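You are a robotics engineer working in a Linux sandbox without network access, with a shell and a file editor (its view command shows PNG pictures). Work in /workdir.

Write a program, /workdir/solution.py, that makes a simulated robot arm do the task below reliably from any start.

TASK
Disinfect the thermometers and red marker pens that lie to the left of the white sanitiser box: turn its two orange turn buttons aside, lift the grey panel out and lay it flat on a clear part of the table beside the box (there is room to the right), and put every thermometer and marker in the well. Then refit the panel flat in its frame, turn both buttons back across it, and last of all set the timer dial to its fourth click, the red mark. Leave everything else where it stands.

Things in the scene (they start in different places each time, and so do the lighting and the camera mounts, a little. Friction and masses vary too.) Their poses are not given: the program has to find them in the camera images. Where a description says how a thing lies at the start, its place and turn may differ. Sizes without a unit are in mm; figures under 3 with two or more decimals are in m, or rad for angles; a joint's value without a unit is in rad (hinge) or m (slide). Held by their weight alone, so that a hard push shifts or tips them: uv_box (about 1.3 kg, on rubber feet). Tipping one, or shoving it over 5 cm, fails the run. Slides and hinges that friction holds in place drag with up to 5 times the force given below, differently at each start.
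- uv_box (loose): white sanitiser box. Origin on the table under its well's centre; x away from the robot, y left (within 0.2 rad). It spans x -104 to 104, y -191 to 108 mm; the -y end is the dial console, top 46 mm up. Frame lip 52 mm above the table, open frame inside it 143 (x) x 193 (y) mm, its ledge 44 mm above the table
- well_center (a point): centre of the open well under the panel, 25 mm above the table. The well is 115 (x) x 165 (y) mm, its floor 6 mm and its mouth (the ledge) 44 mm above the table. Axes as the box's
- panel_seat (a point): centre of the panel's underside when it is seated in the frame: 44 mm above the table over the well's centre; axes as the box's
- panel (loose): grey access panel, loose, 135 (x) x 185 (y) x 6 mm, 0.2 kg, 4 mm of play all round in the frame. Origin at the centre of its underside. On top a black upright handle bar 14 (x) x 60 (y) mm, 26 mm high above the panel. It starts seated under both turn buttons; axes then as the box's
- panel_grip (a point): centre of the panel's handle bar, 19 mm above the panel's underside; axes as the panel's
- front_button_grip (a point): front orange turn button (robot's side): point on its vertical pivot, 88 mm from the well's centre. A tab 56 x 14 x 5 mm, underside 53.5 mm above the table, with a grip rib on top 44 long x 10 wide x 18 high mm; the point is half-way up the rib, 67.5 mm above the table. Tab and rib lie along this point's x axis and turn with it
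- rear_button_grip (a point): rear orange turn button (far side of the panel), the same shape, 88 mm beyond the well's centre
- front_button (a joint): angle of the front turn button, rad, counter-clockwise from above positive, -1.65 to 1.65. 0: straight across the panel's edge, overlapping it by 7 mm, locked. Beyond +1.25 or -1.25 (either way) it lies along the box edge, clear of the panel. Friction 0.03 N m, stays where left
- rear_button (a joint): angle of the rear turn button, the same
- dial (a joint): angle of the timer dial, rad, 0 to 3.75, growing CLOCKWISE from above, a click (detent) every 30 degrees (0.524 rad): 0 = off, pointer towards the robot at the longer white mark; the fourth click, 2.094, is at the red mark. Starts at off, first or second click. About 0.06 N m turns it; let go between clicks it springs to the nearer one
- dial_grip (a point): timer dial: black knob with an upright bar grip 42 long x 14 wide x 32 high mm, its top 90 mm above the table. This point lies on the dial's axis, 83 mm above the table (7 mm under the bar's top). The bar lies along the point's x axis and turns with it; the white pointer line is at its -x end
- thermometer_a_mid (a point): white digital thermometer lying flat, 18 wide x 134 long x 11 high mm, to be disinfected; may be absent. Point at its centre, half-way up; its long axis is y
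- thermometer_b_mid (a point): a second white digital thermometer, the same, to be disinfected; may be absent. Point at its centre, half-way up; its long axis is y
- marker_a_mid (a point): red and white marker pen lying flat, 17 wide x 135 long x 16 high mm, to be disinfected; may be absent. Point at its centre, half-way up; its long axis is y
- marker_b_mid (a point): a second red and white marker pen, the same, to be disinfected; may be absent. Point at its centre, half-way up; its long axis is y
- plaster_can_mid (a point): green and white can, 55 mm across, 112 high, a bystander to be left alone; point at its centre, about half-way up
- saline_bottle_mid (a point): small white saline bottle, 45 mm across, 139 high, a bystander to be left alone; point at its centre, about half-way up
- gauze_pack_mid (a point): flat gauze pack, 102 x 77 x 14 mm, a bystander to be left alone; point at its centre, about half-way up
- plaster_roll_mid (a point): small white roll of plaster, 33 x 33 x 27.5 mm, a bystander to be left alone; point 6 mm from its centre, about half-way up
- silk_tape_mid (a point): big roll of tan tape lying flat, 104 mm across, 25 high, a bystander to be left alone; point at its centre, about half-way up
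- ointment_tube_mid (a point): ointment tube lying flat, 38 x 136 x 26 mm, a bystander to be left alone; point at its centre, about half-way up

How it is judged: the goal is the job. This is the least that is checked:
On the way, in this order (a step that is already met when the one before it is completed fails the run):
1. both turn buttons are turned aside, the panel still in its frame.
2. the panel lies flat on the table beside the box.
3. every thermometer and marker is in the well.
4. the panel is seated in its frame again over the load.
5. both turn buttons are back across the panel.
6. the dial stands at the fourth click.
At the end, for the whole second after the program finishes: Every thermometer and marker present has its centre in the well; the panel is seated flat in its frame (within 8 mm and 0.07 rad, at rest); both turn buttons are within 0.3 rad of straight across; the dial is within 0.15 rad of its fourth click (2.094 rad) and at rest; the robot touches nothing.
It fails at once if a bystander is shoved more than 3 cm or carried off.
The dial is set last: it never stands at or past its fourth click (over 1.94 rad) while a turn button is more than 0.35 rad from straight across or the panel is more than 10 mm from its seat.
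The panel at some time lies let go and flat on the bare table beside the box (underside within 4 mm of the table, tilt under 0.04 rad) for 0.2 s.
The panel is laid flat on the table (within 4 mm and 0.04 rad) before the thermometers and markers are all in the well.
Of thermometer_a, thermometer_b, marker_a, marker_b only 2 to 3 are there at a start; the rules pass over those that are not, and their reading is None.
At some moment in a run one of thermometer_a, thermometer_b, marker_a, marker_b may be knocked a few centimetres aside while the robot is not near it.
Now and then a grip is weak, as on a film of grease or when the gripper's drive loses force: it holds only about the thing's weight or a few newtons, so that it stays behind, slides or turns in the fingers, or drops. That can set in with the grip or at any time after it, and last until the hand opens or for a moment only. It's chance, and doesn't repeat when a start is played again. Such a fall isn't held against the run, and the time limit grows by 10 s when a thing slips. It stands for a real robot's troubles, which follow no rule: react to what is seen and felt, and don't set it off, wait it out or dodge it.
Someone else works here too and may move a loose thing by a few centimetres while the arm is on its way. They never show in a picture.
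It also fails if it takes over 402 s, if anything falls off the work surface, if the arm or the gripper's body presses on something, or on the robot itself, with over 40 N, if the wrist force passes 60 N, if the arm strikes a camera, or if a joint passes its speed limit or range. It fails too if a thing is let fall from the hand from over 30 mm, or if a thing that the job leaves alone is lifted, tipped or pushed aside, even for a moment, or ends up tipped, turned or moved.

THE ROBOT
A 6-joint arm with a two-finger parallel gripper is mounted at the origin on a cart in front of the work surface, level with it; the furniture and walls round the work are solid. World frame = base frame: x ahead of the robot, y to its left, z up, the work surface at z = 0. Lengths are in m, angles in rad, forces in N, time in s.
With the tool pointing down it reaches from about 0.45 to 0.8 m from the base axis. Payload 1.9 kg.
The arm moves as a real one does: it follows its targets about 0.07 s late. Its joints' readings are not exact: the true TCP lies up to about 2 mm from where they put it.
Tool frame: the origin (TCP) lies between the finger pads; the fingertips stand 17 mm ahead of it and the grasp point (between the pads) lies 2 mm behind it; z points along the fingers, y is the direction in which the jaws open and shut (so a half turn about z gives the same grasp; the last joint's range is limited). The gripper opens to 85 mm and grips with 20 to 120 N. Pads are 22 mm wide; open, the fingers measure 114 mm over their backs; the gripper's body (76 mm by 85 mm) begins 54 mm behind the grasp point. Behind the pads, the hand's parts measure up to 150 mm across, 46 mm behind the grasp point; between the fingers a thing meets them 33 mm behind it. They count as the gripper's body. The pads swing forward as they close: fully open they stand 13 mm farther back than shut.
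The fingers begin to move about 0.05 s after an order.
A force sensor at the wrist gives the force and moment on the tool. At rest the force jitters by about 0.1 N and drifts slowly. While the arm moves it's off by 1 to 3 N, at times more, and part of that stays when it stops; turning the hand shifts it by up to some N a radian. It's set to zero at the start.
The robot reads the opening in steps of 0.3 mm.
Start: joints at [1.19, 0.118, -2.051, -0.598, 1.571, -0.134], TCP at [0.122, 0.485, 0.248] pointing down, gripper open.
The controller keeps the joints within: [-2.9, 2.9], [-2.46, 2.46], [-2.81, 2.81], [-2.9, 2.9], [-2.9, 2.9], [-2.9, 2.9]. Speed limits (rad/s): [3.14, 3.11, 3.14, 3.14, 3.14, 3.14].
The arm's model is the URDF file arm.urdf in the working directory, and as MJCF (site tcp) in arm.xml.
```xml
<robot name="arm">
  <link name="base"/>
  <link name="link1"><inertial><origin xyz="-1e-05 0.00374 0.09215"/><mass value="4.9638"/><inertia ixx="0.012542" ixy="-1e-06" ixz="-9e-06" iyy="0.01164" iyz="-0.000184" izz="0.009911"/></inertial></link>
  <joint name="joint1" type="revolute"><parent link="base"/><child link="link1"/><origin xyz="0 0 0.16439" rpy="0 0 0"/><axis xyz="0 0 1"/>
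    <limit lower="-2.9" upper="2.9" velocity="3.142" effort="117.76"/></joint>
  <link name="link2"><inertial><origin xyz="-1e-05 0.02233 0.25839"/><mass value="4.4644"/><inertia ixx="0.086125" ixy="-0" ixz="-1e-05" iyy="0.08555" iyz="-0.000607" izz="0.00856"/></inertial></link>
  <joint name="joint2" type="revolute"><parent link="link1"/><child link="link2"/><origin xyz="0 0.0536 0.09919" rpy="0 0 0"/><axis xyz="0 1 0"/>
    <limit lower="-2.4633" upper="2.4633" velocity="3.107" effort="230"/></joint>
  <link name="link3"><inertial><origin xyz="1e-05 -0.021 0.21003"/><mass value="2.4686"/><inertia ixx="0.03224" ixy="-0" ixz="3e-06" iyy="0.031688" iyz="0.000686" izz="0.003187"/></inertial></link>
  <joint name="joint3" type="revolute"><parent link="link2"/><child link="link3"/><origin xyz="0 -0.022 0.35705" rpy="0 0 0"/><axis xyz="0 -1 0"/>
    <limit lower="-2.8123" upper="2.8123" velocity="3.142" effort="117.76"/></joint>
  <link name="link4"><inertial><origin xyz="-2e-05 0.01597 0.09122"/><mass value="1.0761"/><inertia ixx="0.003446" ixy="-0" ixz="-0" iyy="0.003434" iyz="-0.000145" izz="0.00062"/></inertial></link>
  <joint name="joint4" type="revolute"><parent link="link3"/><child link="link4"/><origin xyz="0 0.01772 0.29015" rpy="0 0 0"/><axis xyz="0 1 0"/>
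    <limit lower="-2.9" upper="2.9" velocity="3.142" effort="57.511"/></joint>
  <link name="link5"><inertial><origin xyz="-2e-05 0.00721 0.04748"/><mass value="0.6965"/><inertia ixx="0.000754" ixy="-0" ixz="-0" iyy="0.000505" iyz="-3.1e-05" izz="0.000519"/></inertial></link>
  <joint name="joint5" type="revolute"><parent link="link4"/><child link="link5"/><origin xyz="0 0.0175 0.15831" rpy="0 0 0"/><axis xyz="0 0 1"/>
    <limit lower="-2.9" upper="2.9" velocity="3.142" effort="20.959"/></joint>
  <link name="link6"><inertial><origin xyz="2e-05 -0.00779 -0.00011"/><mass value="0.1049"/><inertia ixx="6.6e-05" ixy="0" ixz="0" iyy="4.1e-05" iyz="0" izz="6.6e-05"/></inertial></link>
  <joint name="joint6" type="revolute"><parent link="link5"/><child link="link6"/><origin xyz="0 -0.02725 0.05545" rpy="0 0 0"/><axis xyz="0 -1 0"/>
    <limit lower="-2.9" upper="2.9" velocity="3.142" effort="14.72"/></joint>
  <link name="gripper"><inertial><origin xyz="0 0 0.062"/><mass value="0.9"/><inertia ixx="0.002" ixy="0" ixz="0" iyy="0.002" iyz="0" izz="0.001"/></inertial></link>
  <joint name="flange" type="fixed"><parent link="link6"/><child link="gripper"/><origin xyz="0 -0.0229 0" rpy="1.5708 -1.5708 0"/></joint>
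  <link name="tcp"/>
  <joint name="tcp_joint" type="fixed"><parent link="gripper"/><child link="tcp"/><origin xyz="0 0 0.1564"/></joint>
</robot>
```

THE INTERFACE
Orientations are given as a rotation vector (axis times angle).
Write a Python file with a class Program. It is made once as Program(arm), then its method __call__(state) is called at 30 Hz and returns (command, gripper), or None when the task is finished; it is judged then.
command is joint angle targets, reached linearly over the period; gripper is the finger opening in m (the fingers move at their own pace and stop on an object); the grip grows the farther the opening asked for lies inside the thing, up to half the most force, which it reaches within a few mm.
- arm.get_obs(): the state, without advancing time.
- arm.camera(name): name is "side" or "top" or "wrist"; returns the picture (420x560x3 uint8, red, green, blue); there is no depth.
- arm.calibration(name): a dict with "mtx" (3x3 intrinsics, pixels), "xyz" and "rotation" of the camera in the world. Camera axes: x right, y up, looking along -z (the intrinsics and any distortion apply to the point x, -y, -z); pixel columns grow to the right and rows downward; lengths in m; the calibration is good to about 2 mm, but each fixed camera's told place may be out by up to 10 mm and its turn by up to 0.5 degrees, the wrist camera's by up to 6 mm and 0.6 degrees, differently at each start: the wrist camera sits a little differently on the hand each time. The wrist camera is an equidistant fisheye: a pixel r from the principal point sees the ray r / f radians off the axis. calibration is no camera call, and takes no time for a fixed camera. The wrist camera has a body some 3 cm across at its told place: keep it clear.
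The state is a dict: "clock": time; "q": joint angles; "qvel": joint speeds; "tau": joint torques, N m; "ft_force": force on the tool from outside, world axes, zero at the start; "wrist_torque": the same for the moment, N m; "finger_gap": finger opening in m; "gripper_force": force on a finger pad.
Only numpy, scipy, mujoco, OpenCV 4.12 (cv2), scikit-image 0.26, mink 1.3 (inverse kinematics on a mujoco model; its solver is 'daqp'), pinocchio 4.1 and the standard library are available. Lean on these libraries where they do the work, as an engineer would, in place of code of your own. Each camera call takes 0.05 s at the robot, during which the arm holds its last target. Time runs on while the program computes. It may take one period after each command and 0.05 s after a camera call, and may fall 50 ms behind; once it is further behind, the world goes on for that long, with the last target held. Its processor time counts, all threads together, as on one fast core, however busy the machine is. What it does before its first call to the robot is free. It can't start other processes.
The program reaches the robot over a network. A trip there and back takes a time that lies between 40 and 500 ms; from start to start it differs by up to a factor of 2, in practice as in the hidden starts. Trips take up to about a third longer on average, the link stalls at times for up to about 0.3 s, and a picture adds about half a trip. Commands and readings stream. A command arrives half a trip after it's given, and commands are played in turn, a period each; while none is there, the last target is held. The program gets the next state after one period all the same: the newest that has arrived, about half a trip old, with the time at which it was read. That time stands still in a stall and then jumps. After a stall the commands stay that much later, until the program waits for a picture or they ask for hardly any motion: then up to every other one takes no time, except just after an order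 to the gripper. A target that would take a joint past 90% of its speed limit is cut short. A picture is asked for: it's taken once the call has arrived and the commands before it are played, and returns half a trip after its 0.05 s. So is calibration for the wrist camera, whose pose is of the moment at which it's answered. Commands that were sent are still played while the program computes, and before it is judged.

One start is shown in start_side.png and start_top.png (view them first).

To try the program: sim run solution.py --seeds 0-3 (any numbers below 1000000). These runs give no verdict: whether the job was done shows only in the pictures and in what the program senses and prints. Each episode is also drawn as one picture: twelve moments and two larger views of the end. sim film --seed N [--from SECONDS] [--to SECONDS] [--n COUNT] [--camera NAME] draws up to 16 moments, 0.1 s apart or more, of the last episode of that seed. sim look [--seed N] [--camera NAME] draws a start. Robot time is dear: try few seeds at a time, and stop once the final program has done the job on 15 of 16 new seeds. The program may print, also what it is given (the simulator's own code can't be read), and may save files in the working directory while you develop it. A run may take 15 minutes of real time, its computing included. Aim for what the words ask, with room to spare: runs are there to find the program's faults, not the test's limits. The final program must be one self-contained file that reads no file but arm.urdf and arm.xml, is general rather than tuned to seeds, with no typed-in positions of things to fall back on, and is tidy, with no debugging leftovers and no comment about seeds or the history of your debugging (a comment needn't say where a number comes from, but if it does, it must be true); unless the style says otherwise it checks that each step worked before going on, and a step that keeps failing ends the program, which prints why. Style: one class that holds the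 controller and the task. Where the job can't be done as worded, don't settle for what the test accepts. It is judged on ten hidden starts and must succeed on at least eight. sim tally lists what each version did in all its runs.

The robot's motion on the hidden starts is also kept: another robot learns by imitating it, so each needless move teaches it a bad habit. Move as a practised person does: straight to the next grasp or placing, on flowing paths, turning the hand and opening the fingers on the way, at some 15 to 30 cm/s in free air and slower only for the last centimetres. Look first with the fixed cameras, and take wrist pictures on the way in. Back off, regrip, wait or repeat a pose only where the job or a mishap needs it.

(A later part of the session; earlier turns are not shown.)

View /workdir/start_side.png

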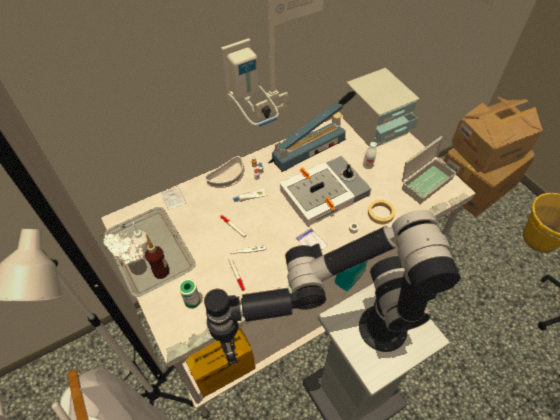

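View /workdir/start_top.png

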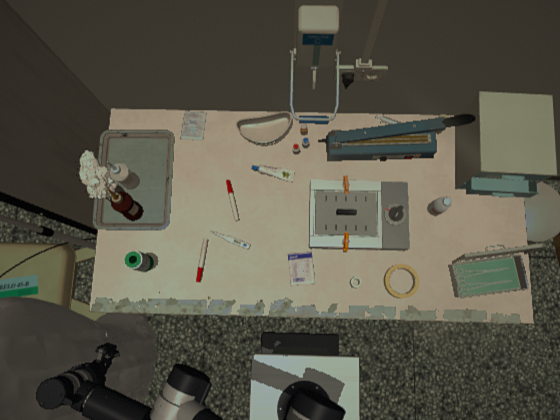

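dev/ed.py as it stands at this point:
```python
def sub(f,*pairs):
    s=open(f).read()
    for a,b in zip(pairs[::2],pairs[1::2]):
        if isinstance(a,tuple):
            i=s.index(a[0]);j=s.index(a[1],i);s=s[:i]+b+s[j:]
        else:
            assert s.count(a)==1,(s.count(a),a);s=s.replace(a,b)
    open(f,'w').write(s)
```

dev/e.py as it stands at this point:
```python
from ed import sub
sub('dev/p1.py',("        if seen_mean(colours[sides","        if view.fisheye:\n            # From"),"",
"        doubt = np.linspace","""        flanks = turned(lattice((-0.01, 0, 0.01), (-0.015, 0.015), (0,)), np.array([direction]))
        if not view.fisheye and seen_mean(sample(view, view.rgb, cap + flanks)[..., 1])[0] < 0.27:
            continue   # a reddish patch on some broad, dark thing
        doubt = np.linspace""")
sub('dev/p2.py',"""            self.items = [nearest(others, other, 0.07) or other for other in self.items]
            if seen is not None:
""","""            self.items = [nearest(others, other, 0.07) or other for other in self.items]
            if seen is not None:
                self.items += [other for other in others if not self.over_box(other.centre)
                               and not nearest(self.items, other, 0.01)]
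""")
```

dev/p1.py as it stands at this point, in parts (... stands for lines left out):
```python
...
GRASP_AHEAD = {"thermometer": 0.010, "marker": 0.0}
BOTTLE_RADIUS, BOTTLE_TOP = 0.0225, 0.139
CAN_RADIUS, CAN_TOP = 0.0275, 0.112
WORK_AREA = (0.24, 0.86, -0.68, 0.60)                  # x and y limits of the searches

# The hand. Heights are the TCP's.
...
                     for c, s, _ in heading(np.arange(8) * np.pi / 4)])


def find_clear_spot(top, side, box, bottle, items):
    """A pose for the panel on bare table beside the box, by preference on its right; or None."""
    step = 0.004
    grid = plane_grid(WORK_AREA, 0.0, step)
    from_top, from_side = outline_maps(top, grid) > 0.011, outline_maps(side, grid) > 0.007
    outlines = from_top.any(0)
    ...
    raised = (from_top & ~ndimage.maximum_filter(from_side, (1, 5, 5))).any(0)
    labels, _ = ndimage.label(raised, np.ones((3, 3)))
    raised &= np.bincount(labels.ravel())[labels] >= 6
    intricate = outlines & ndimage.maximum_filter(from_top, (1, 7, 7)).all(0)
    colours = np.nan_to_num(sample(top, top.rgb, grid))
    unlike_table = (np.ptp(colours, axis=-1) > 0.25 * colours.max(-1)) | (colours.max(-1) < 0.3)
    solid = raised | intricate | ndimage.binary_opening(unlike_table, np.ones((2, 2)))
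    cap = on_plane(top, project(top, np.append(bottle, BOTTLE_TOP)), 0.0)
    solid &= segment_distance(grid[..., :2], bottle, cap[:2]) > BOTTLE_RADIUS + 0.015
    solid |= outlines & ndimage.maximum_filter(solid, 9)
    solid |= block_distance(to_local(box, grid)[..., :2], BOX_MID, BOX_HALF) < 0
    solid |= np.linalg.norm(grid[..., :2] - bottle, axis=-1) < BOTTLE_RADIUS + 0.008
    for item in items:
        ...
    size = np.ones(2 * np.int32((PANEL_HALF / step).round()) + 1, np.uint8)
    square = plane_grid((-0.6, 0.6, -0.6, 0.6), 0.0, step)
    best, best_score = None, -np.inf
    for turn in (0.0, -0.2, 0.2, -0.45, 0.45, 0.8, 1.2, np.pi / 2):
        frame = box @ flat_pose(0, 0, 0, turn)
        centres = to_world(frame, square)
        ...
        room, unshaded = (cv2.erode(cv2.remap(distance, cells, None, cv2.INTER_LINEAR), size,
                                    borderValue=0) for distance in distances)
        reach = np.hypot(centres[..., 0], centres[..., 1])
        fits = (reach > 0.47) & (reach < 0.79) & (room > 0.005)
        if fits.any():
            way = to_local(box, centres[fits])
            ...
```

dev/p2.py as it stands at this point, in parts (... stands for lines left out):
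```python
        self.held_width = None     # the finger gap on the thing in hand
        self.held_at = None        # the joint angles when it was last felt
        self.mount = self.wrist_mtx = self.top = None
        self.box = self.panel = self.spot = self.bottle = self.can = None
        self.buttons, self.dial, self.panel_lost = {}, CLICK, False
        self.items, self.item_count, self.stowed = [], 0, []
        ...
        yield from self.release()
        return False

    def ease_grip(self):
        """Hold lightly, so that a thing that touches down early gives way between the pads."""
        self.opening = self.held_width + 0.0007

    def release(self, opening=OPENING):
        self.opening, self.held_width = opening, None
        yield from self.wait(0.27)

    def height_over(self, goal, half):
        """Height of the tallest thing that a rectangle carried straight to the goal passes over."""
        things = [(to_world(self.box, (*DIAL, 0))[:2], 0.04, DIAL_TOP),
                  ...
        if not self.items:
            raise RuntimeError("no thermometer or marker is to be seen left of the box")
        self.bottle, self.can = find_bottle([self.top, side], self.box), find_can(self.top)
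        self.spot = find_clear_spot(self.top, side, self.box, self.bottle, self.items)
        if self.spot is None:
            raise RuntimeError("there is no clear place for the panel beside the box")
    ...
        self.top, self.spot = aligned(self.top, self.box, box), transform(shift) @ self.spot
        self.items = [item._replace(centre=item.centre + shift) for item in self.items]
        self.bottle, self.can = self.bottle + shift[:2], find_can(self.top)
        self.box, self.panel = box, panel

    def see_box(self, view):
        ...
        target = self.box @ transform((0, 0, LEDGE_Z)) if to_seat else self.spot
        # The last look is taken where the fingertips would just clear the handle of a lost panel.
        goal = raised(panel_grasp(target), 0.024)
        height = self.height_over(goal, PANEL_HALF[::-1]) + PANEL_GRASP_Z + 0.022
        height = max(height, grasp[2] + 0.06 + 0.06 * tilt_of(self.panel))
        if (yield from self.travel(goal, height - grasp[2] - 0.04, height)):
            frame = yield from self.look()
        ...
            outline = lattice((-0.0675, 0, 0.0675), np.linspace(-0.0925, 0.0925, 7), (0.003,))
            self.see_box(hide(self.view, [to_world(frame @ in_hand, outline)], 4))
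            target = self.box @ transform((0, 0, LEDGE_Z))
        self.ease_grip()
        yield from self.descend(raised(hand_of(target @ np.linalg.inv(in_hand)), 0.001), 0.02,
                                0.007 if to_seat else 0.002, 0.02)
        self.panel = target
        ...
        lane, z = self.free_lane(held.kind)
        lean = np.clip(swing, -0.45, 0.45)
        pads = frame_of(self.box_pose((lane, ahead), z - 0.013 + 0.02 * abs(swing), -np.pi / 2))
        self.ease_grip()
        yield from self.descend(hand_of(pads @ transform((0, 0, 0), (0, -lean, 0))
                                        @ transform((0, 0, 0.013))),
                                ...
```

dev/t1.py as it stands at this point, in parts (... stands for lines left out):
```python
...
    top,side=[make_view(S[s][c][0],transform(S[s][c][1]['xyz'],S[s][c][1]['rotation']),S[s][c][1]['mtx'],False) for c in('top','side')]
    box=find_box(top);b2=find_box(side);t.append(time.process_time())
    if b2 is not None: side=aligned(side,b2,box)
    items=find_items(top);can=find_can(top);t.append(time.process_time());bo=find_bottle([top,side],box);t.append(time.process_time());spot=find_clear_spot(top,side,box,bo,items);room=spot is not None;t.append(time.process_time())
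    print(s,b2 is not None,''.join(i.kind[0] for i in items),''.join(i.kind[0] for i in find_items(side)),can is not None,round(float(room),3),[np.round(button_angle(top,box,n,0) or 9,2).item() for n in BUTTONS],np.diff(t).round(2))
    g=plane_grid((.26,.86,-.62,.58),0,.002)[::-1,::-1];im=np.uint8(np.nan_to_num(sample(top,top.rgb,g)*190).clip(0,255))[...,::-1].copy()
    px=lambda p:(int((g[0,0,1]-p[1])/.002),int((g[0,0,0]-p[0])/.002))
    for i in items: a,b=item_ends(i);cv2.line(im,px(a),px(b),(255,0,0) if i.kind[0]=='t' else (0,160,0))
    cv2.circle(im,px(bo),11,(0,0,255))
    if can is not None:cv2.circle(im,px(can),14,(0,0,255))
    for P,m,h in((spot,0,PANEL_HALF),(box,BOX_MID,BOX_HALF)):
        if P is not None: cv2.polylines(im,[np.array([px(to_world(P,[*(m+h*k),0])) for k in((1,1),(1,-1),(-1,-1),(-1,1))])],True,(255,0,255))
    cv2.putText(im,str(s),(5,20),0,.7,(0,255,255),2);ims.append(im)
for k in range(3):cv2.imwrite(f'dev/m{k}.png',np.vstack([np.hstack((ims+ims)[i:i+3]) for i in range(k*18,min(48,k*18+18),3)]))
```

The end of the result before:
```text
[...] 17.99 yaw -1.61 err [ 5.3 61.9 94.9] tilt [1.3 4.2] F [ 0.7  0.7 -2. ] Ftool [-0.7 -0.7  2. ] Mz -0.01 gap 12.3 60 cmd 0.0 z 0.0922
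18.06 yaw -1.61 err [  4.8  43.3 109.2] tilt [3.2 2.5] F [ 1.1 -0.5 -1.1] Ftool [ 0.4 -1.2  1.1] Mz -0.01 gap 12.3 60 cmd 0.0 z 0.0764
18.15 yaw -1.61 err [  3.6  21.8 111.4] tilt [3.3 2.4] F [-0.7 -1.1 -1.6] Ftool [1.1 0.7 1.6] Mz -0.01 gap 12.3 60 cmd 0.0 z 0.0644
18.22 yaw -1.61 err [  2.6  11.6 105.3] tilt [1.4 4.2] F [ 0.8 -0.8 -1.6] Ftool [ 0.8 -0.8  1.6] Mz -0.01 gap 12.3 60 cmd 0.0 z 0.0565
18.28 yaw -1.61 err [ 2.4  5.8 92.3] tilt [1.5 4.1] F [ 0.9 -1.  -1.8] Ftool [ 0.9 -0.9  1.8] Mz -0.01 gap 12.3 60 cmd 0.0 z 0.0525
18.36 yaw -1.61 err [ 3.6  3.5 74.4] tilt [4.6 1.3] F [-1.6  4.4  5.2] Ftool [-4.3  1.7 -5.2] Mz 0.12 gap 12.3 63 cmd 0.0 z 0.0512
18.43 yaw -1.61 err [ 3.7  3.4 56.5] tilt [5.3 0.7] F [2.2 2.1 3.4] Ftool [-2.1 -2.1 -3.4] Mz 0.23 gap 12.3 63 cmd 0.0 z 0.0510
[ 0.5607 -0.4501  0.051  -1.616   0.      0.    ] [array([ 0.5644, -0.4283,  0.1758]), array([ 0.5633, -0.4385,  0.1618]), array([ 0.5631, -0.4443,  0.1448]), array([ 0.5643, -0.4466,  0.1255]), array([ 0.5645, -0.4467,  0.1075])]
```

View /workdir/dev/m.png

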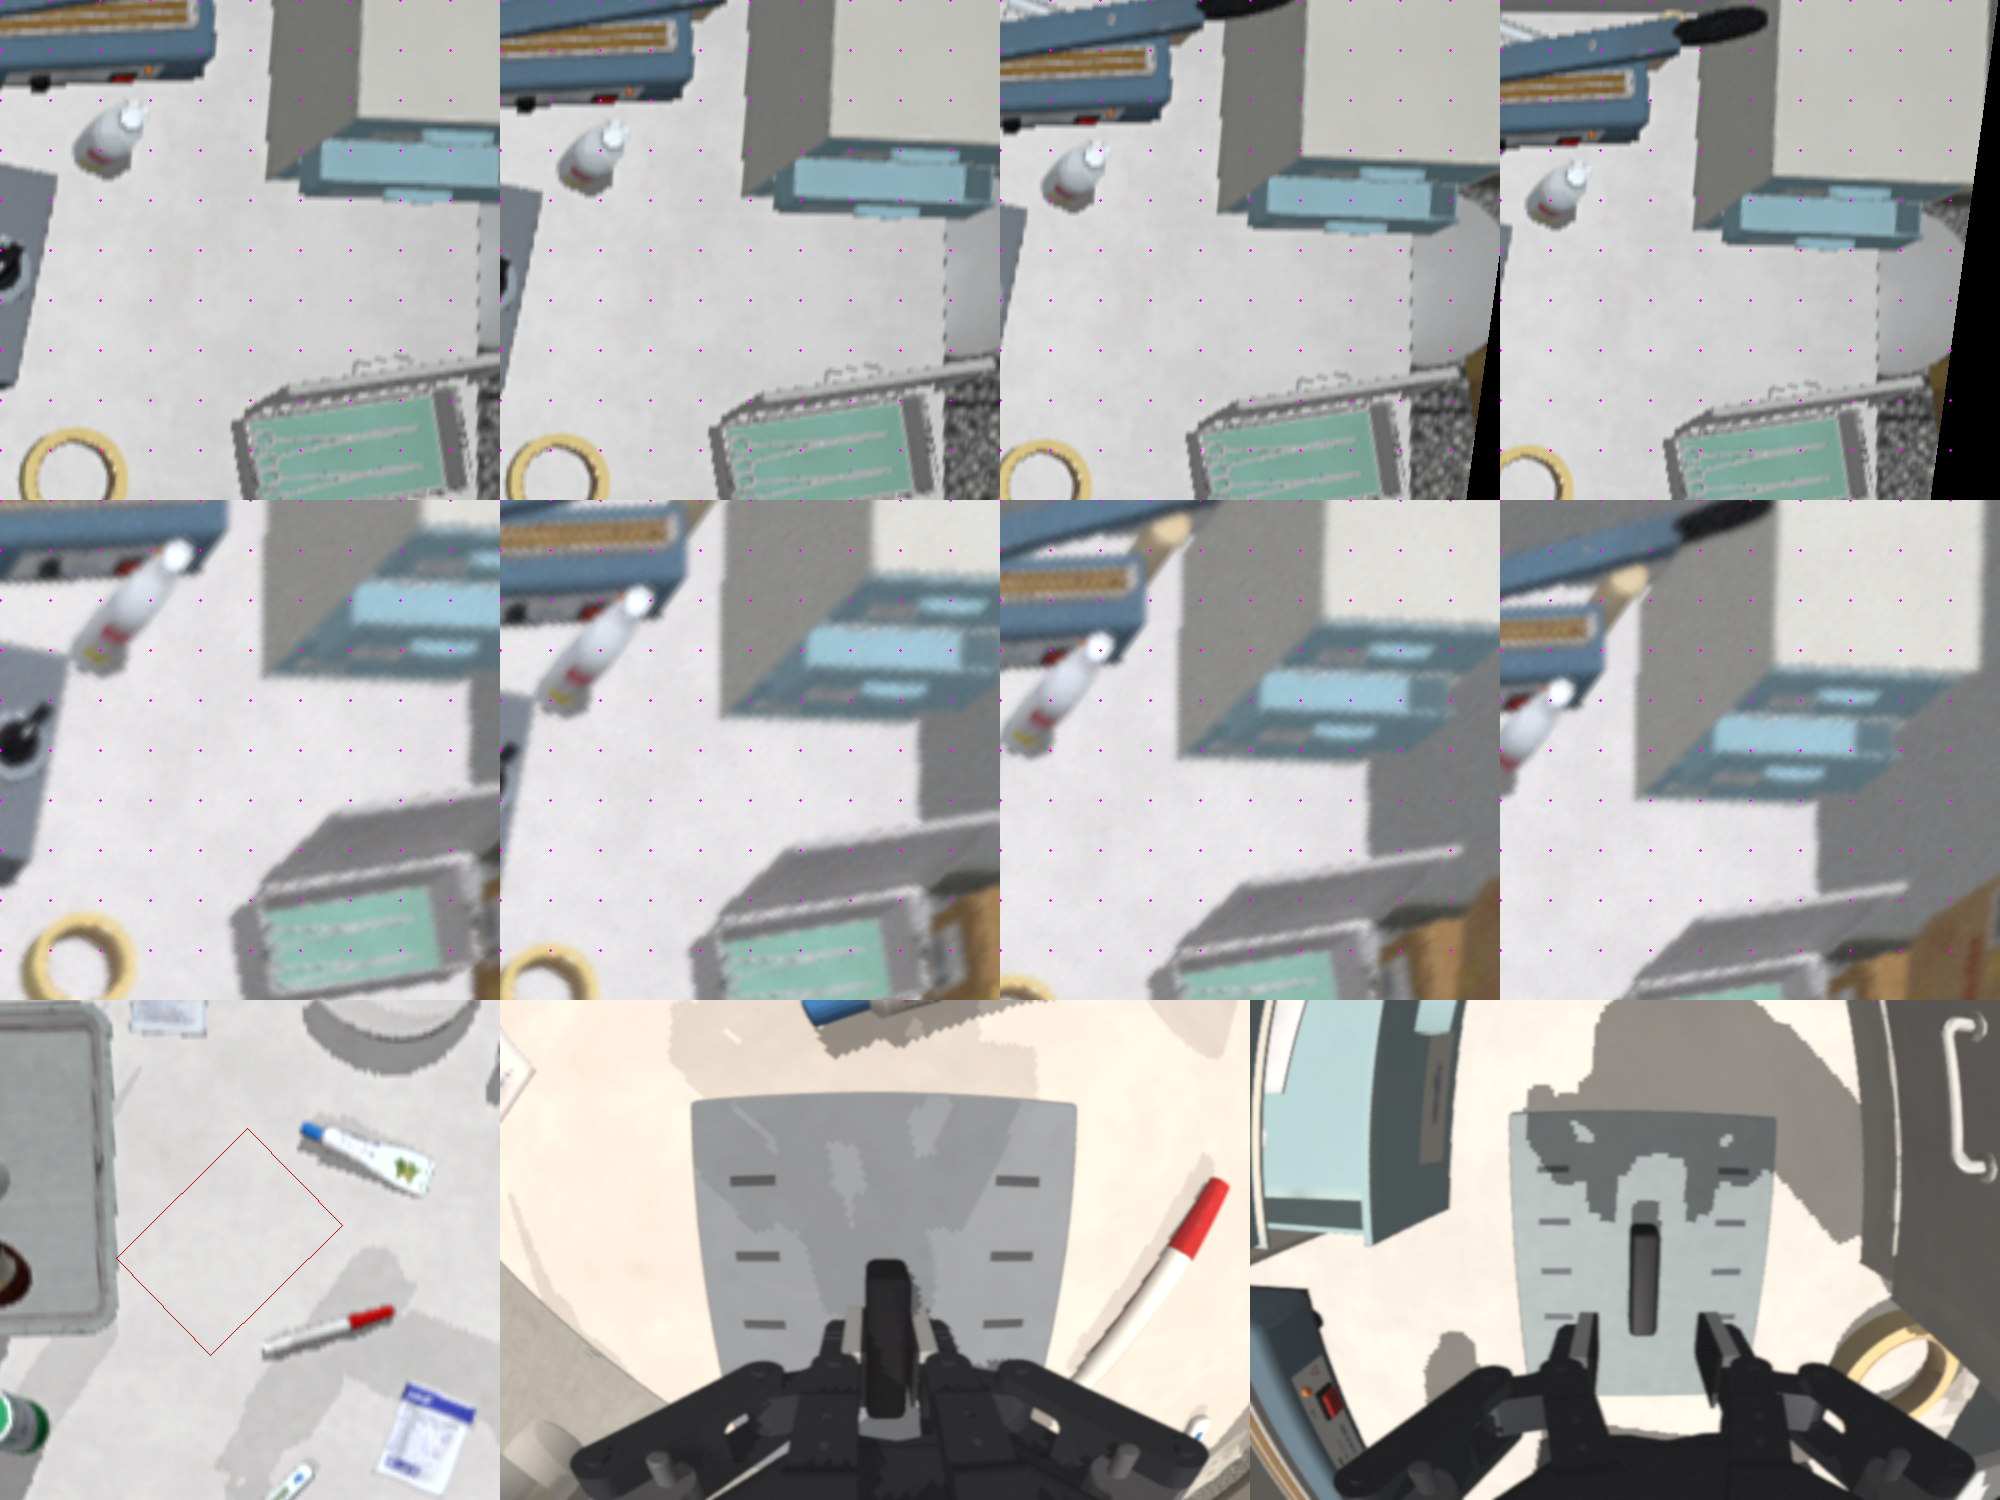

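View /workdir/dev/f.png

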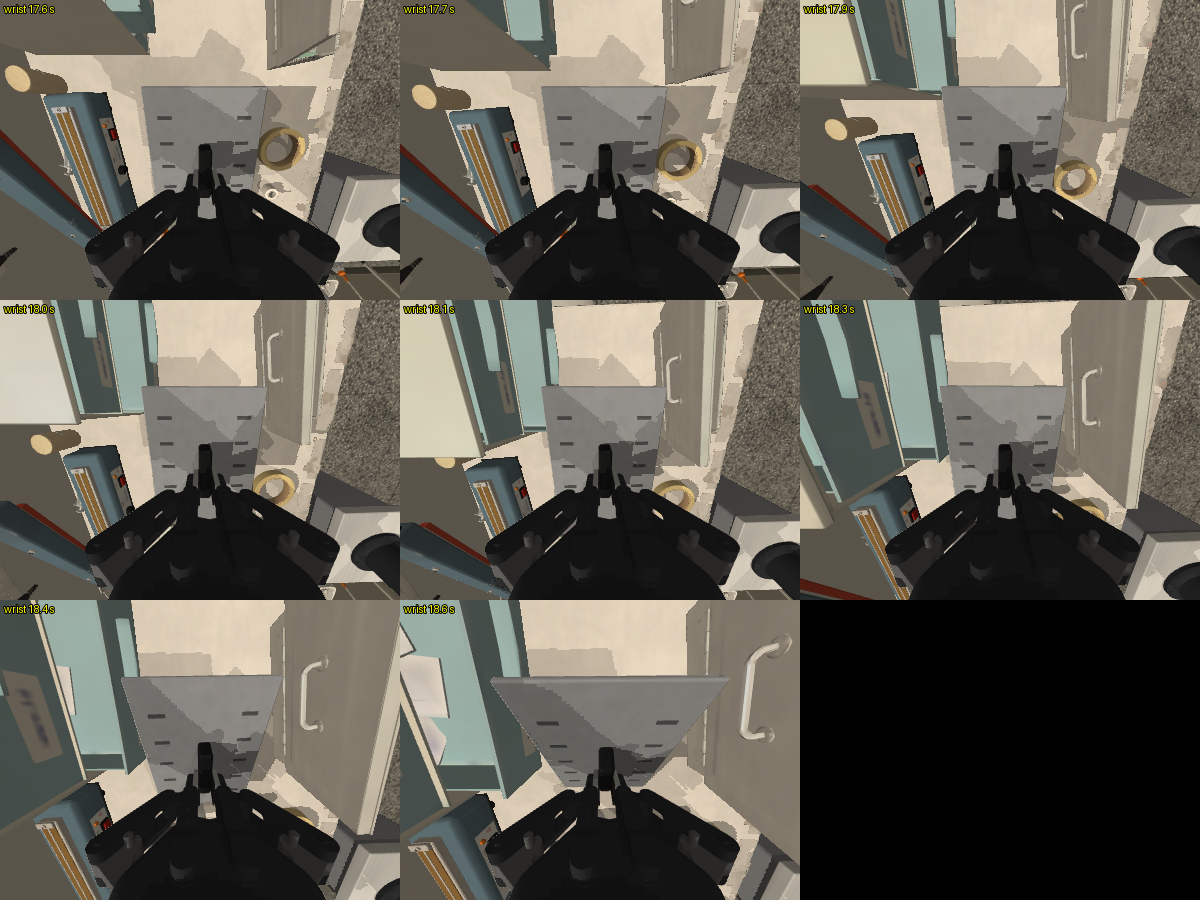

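```bash
cd /workdir; cat > dev/e.py <<'E'
from ed import sub
sub('dev/p1.py',"def find_clear_spot(top, side, box, bottle, items):",'''def coloured(view, points):
    """Where the view shows something too colourful or too dark to be table."""
    colours = np.nan_to_num(sample(view, view.rgb, points), nan=1.0)
    unlike = (np.ptp(colours, axis=-1) > 0.17 * colours.max(-1)) | (colours.max(-1) < 0.3)
    return ndimage.binary_opening(unlike, np.ones((2, 2)))


def find_overhangs(views):
    """Table positions over which all views see something, such as an open drawer."""
    filled = False
    for z in np.linspace(0.04, OVERHANG_TOP - 0.02, 5):
        grid = plane_grid(WORK_AREA, z, MAP_STEP)
        filled |= np.all([coloured(view, grid) for view in views], axis=0)
    return grid[filled][:, :2]


def find_clear_spot(top, side, box, bottle, items, overhangs):''',
"    step = 0.004\n","    step = MAP_STEP\n",
"WORK_AREA = ","OVERHANG_TOP = 0.18\nMAP_STEP = 0.004\nWORK_AREA = ",
("    intricate = ","    cap = on_plane"),'''    lines = (from_top[:4] & ndimage.maximum_filter(from_top[4:], (1, 5, 5))).any(0)
    solid = raised | lines | (coloured(top, grid) & coloured(side, grid))
''',"maximum_filter(solid, 9)\n","maximum_filter(solid, 13)\n    solid[tuple(np.int32(((overhangs - grid[0, 0, :2]) / step).round()).T)] = True\n",
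"(0.0, -0.2, 0.2, -0.45, 0.45, 0.8, 1.2, np.pi / 2)","(0.0, -0.15, 0.15, -0.3, 0.3, -0.5, 0.5, -0.75, 0.75, 1.0, 1.3, np.pi / 2)",
"room > 0.005","room > 0.008")
sub('dev/p2.py',"        self.spot = find_clear_spot(self.top, side, self.box, self.bottle, self.items)","        self.overhangs = find_overhangs([self.top, side])\n        self.spot = find_clear_spot(self.top, side, self.box, self.bottle, self.items, self.overhangs)",
"self.bottle = self.can = None","self.bottle = self.can = self.overhangs = None",
"        self.box, self.panel = box, panel","        self.box, self.panel, self.overhangs = box, panel, self.overhangs + shift[:2]",
("    def height_over","    def hover"),'''    def height_over(self, goal, half, more=()):
        """Height of the tallest thing that a rectangle carried straight to the goal passes over."""
        things = [(to_world(self.box, (*DIAL, 0))[:2], 0.04, DIAL_TOP),
                  (self.bottle, BOTTLE_RADIUS, BOTTLE_TOP), (self.can, CAN_RADIUS, CAN_TOP), *more]
        frames = [flat_pose(*hand[:4]) for hand in np.linspace(self.hand, goal, 25)]
        return max([RIB_TOP] + [
            top for xy, radius, top in things if xy is not None and radius + 0.014 > min(
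                block_distance((xy - f[:2, 3]) @ f[:2, :2], 0, half).min(initial=1) for f in frames)])

''',"        height = self.height_over(goal, PANEL_HALF[::-1]) + PANEL_GRASP_Z + 0.022\n","""        height = PANEL_GRASP_Z + 0.022 + self.height_over(
            goal, PANEL_HALF[::-1], [(self.overhangs[::2], -0.004, OVERHANG_TOP)])
""",
("    def ease_grip","    def release"),"",
"        self.ease_grip()\n        yield from self.descend(raised","        self.opening = BAR_WIDTH - LIGHT_BITE\n        yield from self.descend(raised",
"        self.ease_grip()\n","        self.opening = self.held_width + FIRM_BITE - LIGHT_BITE\n")
sub('dev/p1.py',"ASIDE = ","# How deep the pads bite. Things are set down lightly held, to give way if they touch early.\nFIRM_BITE, LIGHT_BITE = 0.0015, 0.0004\nASIDE = ")
sub('dev/t1.py',"spot=find_clear_spot(top,side,box,bo,items)","oh=find_overhangs([top,side]);spot=find_clear_spot(top,side,box,bo,items,oh)","    cv2.circle(im,px(bo)","    for p in oh:cv2.circle(im,px(p),0,(0,255,255))\n    cv2.circle(im,px(bo)",
"for k in range(3):cv2.imwrite(f'dev/m{k}.png',np.vstack([np.hstack((ims+ims)[i:i+3]) for i in range(k*18,min(48,k*18+18),3)]))","ims=[cv2.resize(i,(500,250),interpolation=cv2.INTER_AREA) for i in ims]\nfor k in range(2):cv2.imwrite(f'dev/m{k}.png',np.vstack([np.hstack(ims[i:i+4]) for i in range(k*24,k*24+24,4)]))")
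E
PYTHONPATH=dev python3 dev/e.py;python3 dev/t1.py | grep -E ' 0.0 \[|^47'
```

View /workdir/dev/m0.png

View /workdir/dev/m1.png

```text
11 True ttm m True 0.0 [-0.17, -0.17] [0.03 0.01 0.03 0.22]
23 True ttm tm True 0.0 [0.2, -0.08] [0.05 0.01 0.02 0.23]
25 True mm mm True 0.0 [0.01, -0.11] [0.03 0.01 0.02 0.22]
47 True tmm mm True 1.0 [0.09, 0.0] [0.03 0.01 0.03 0.23]
```

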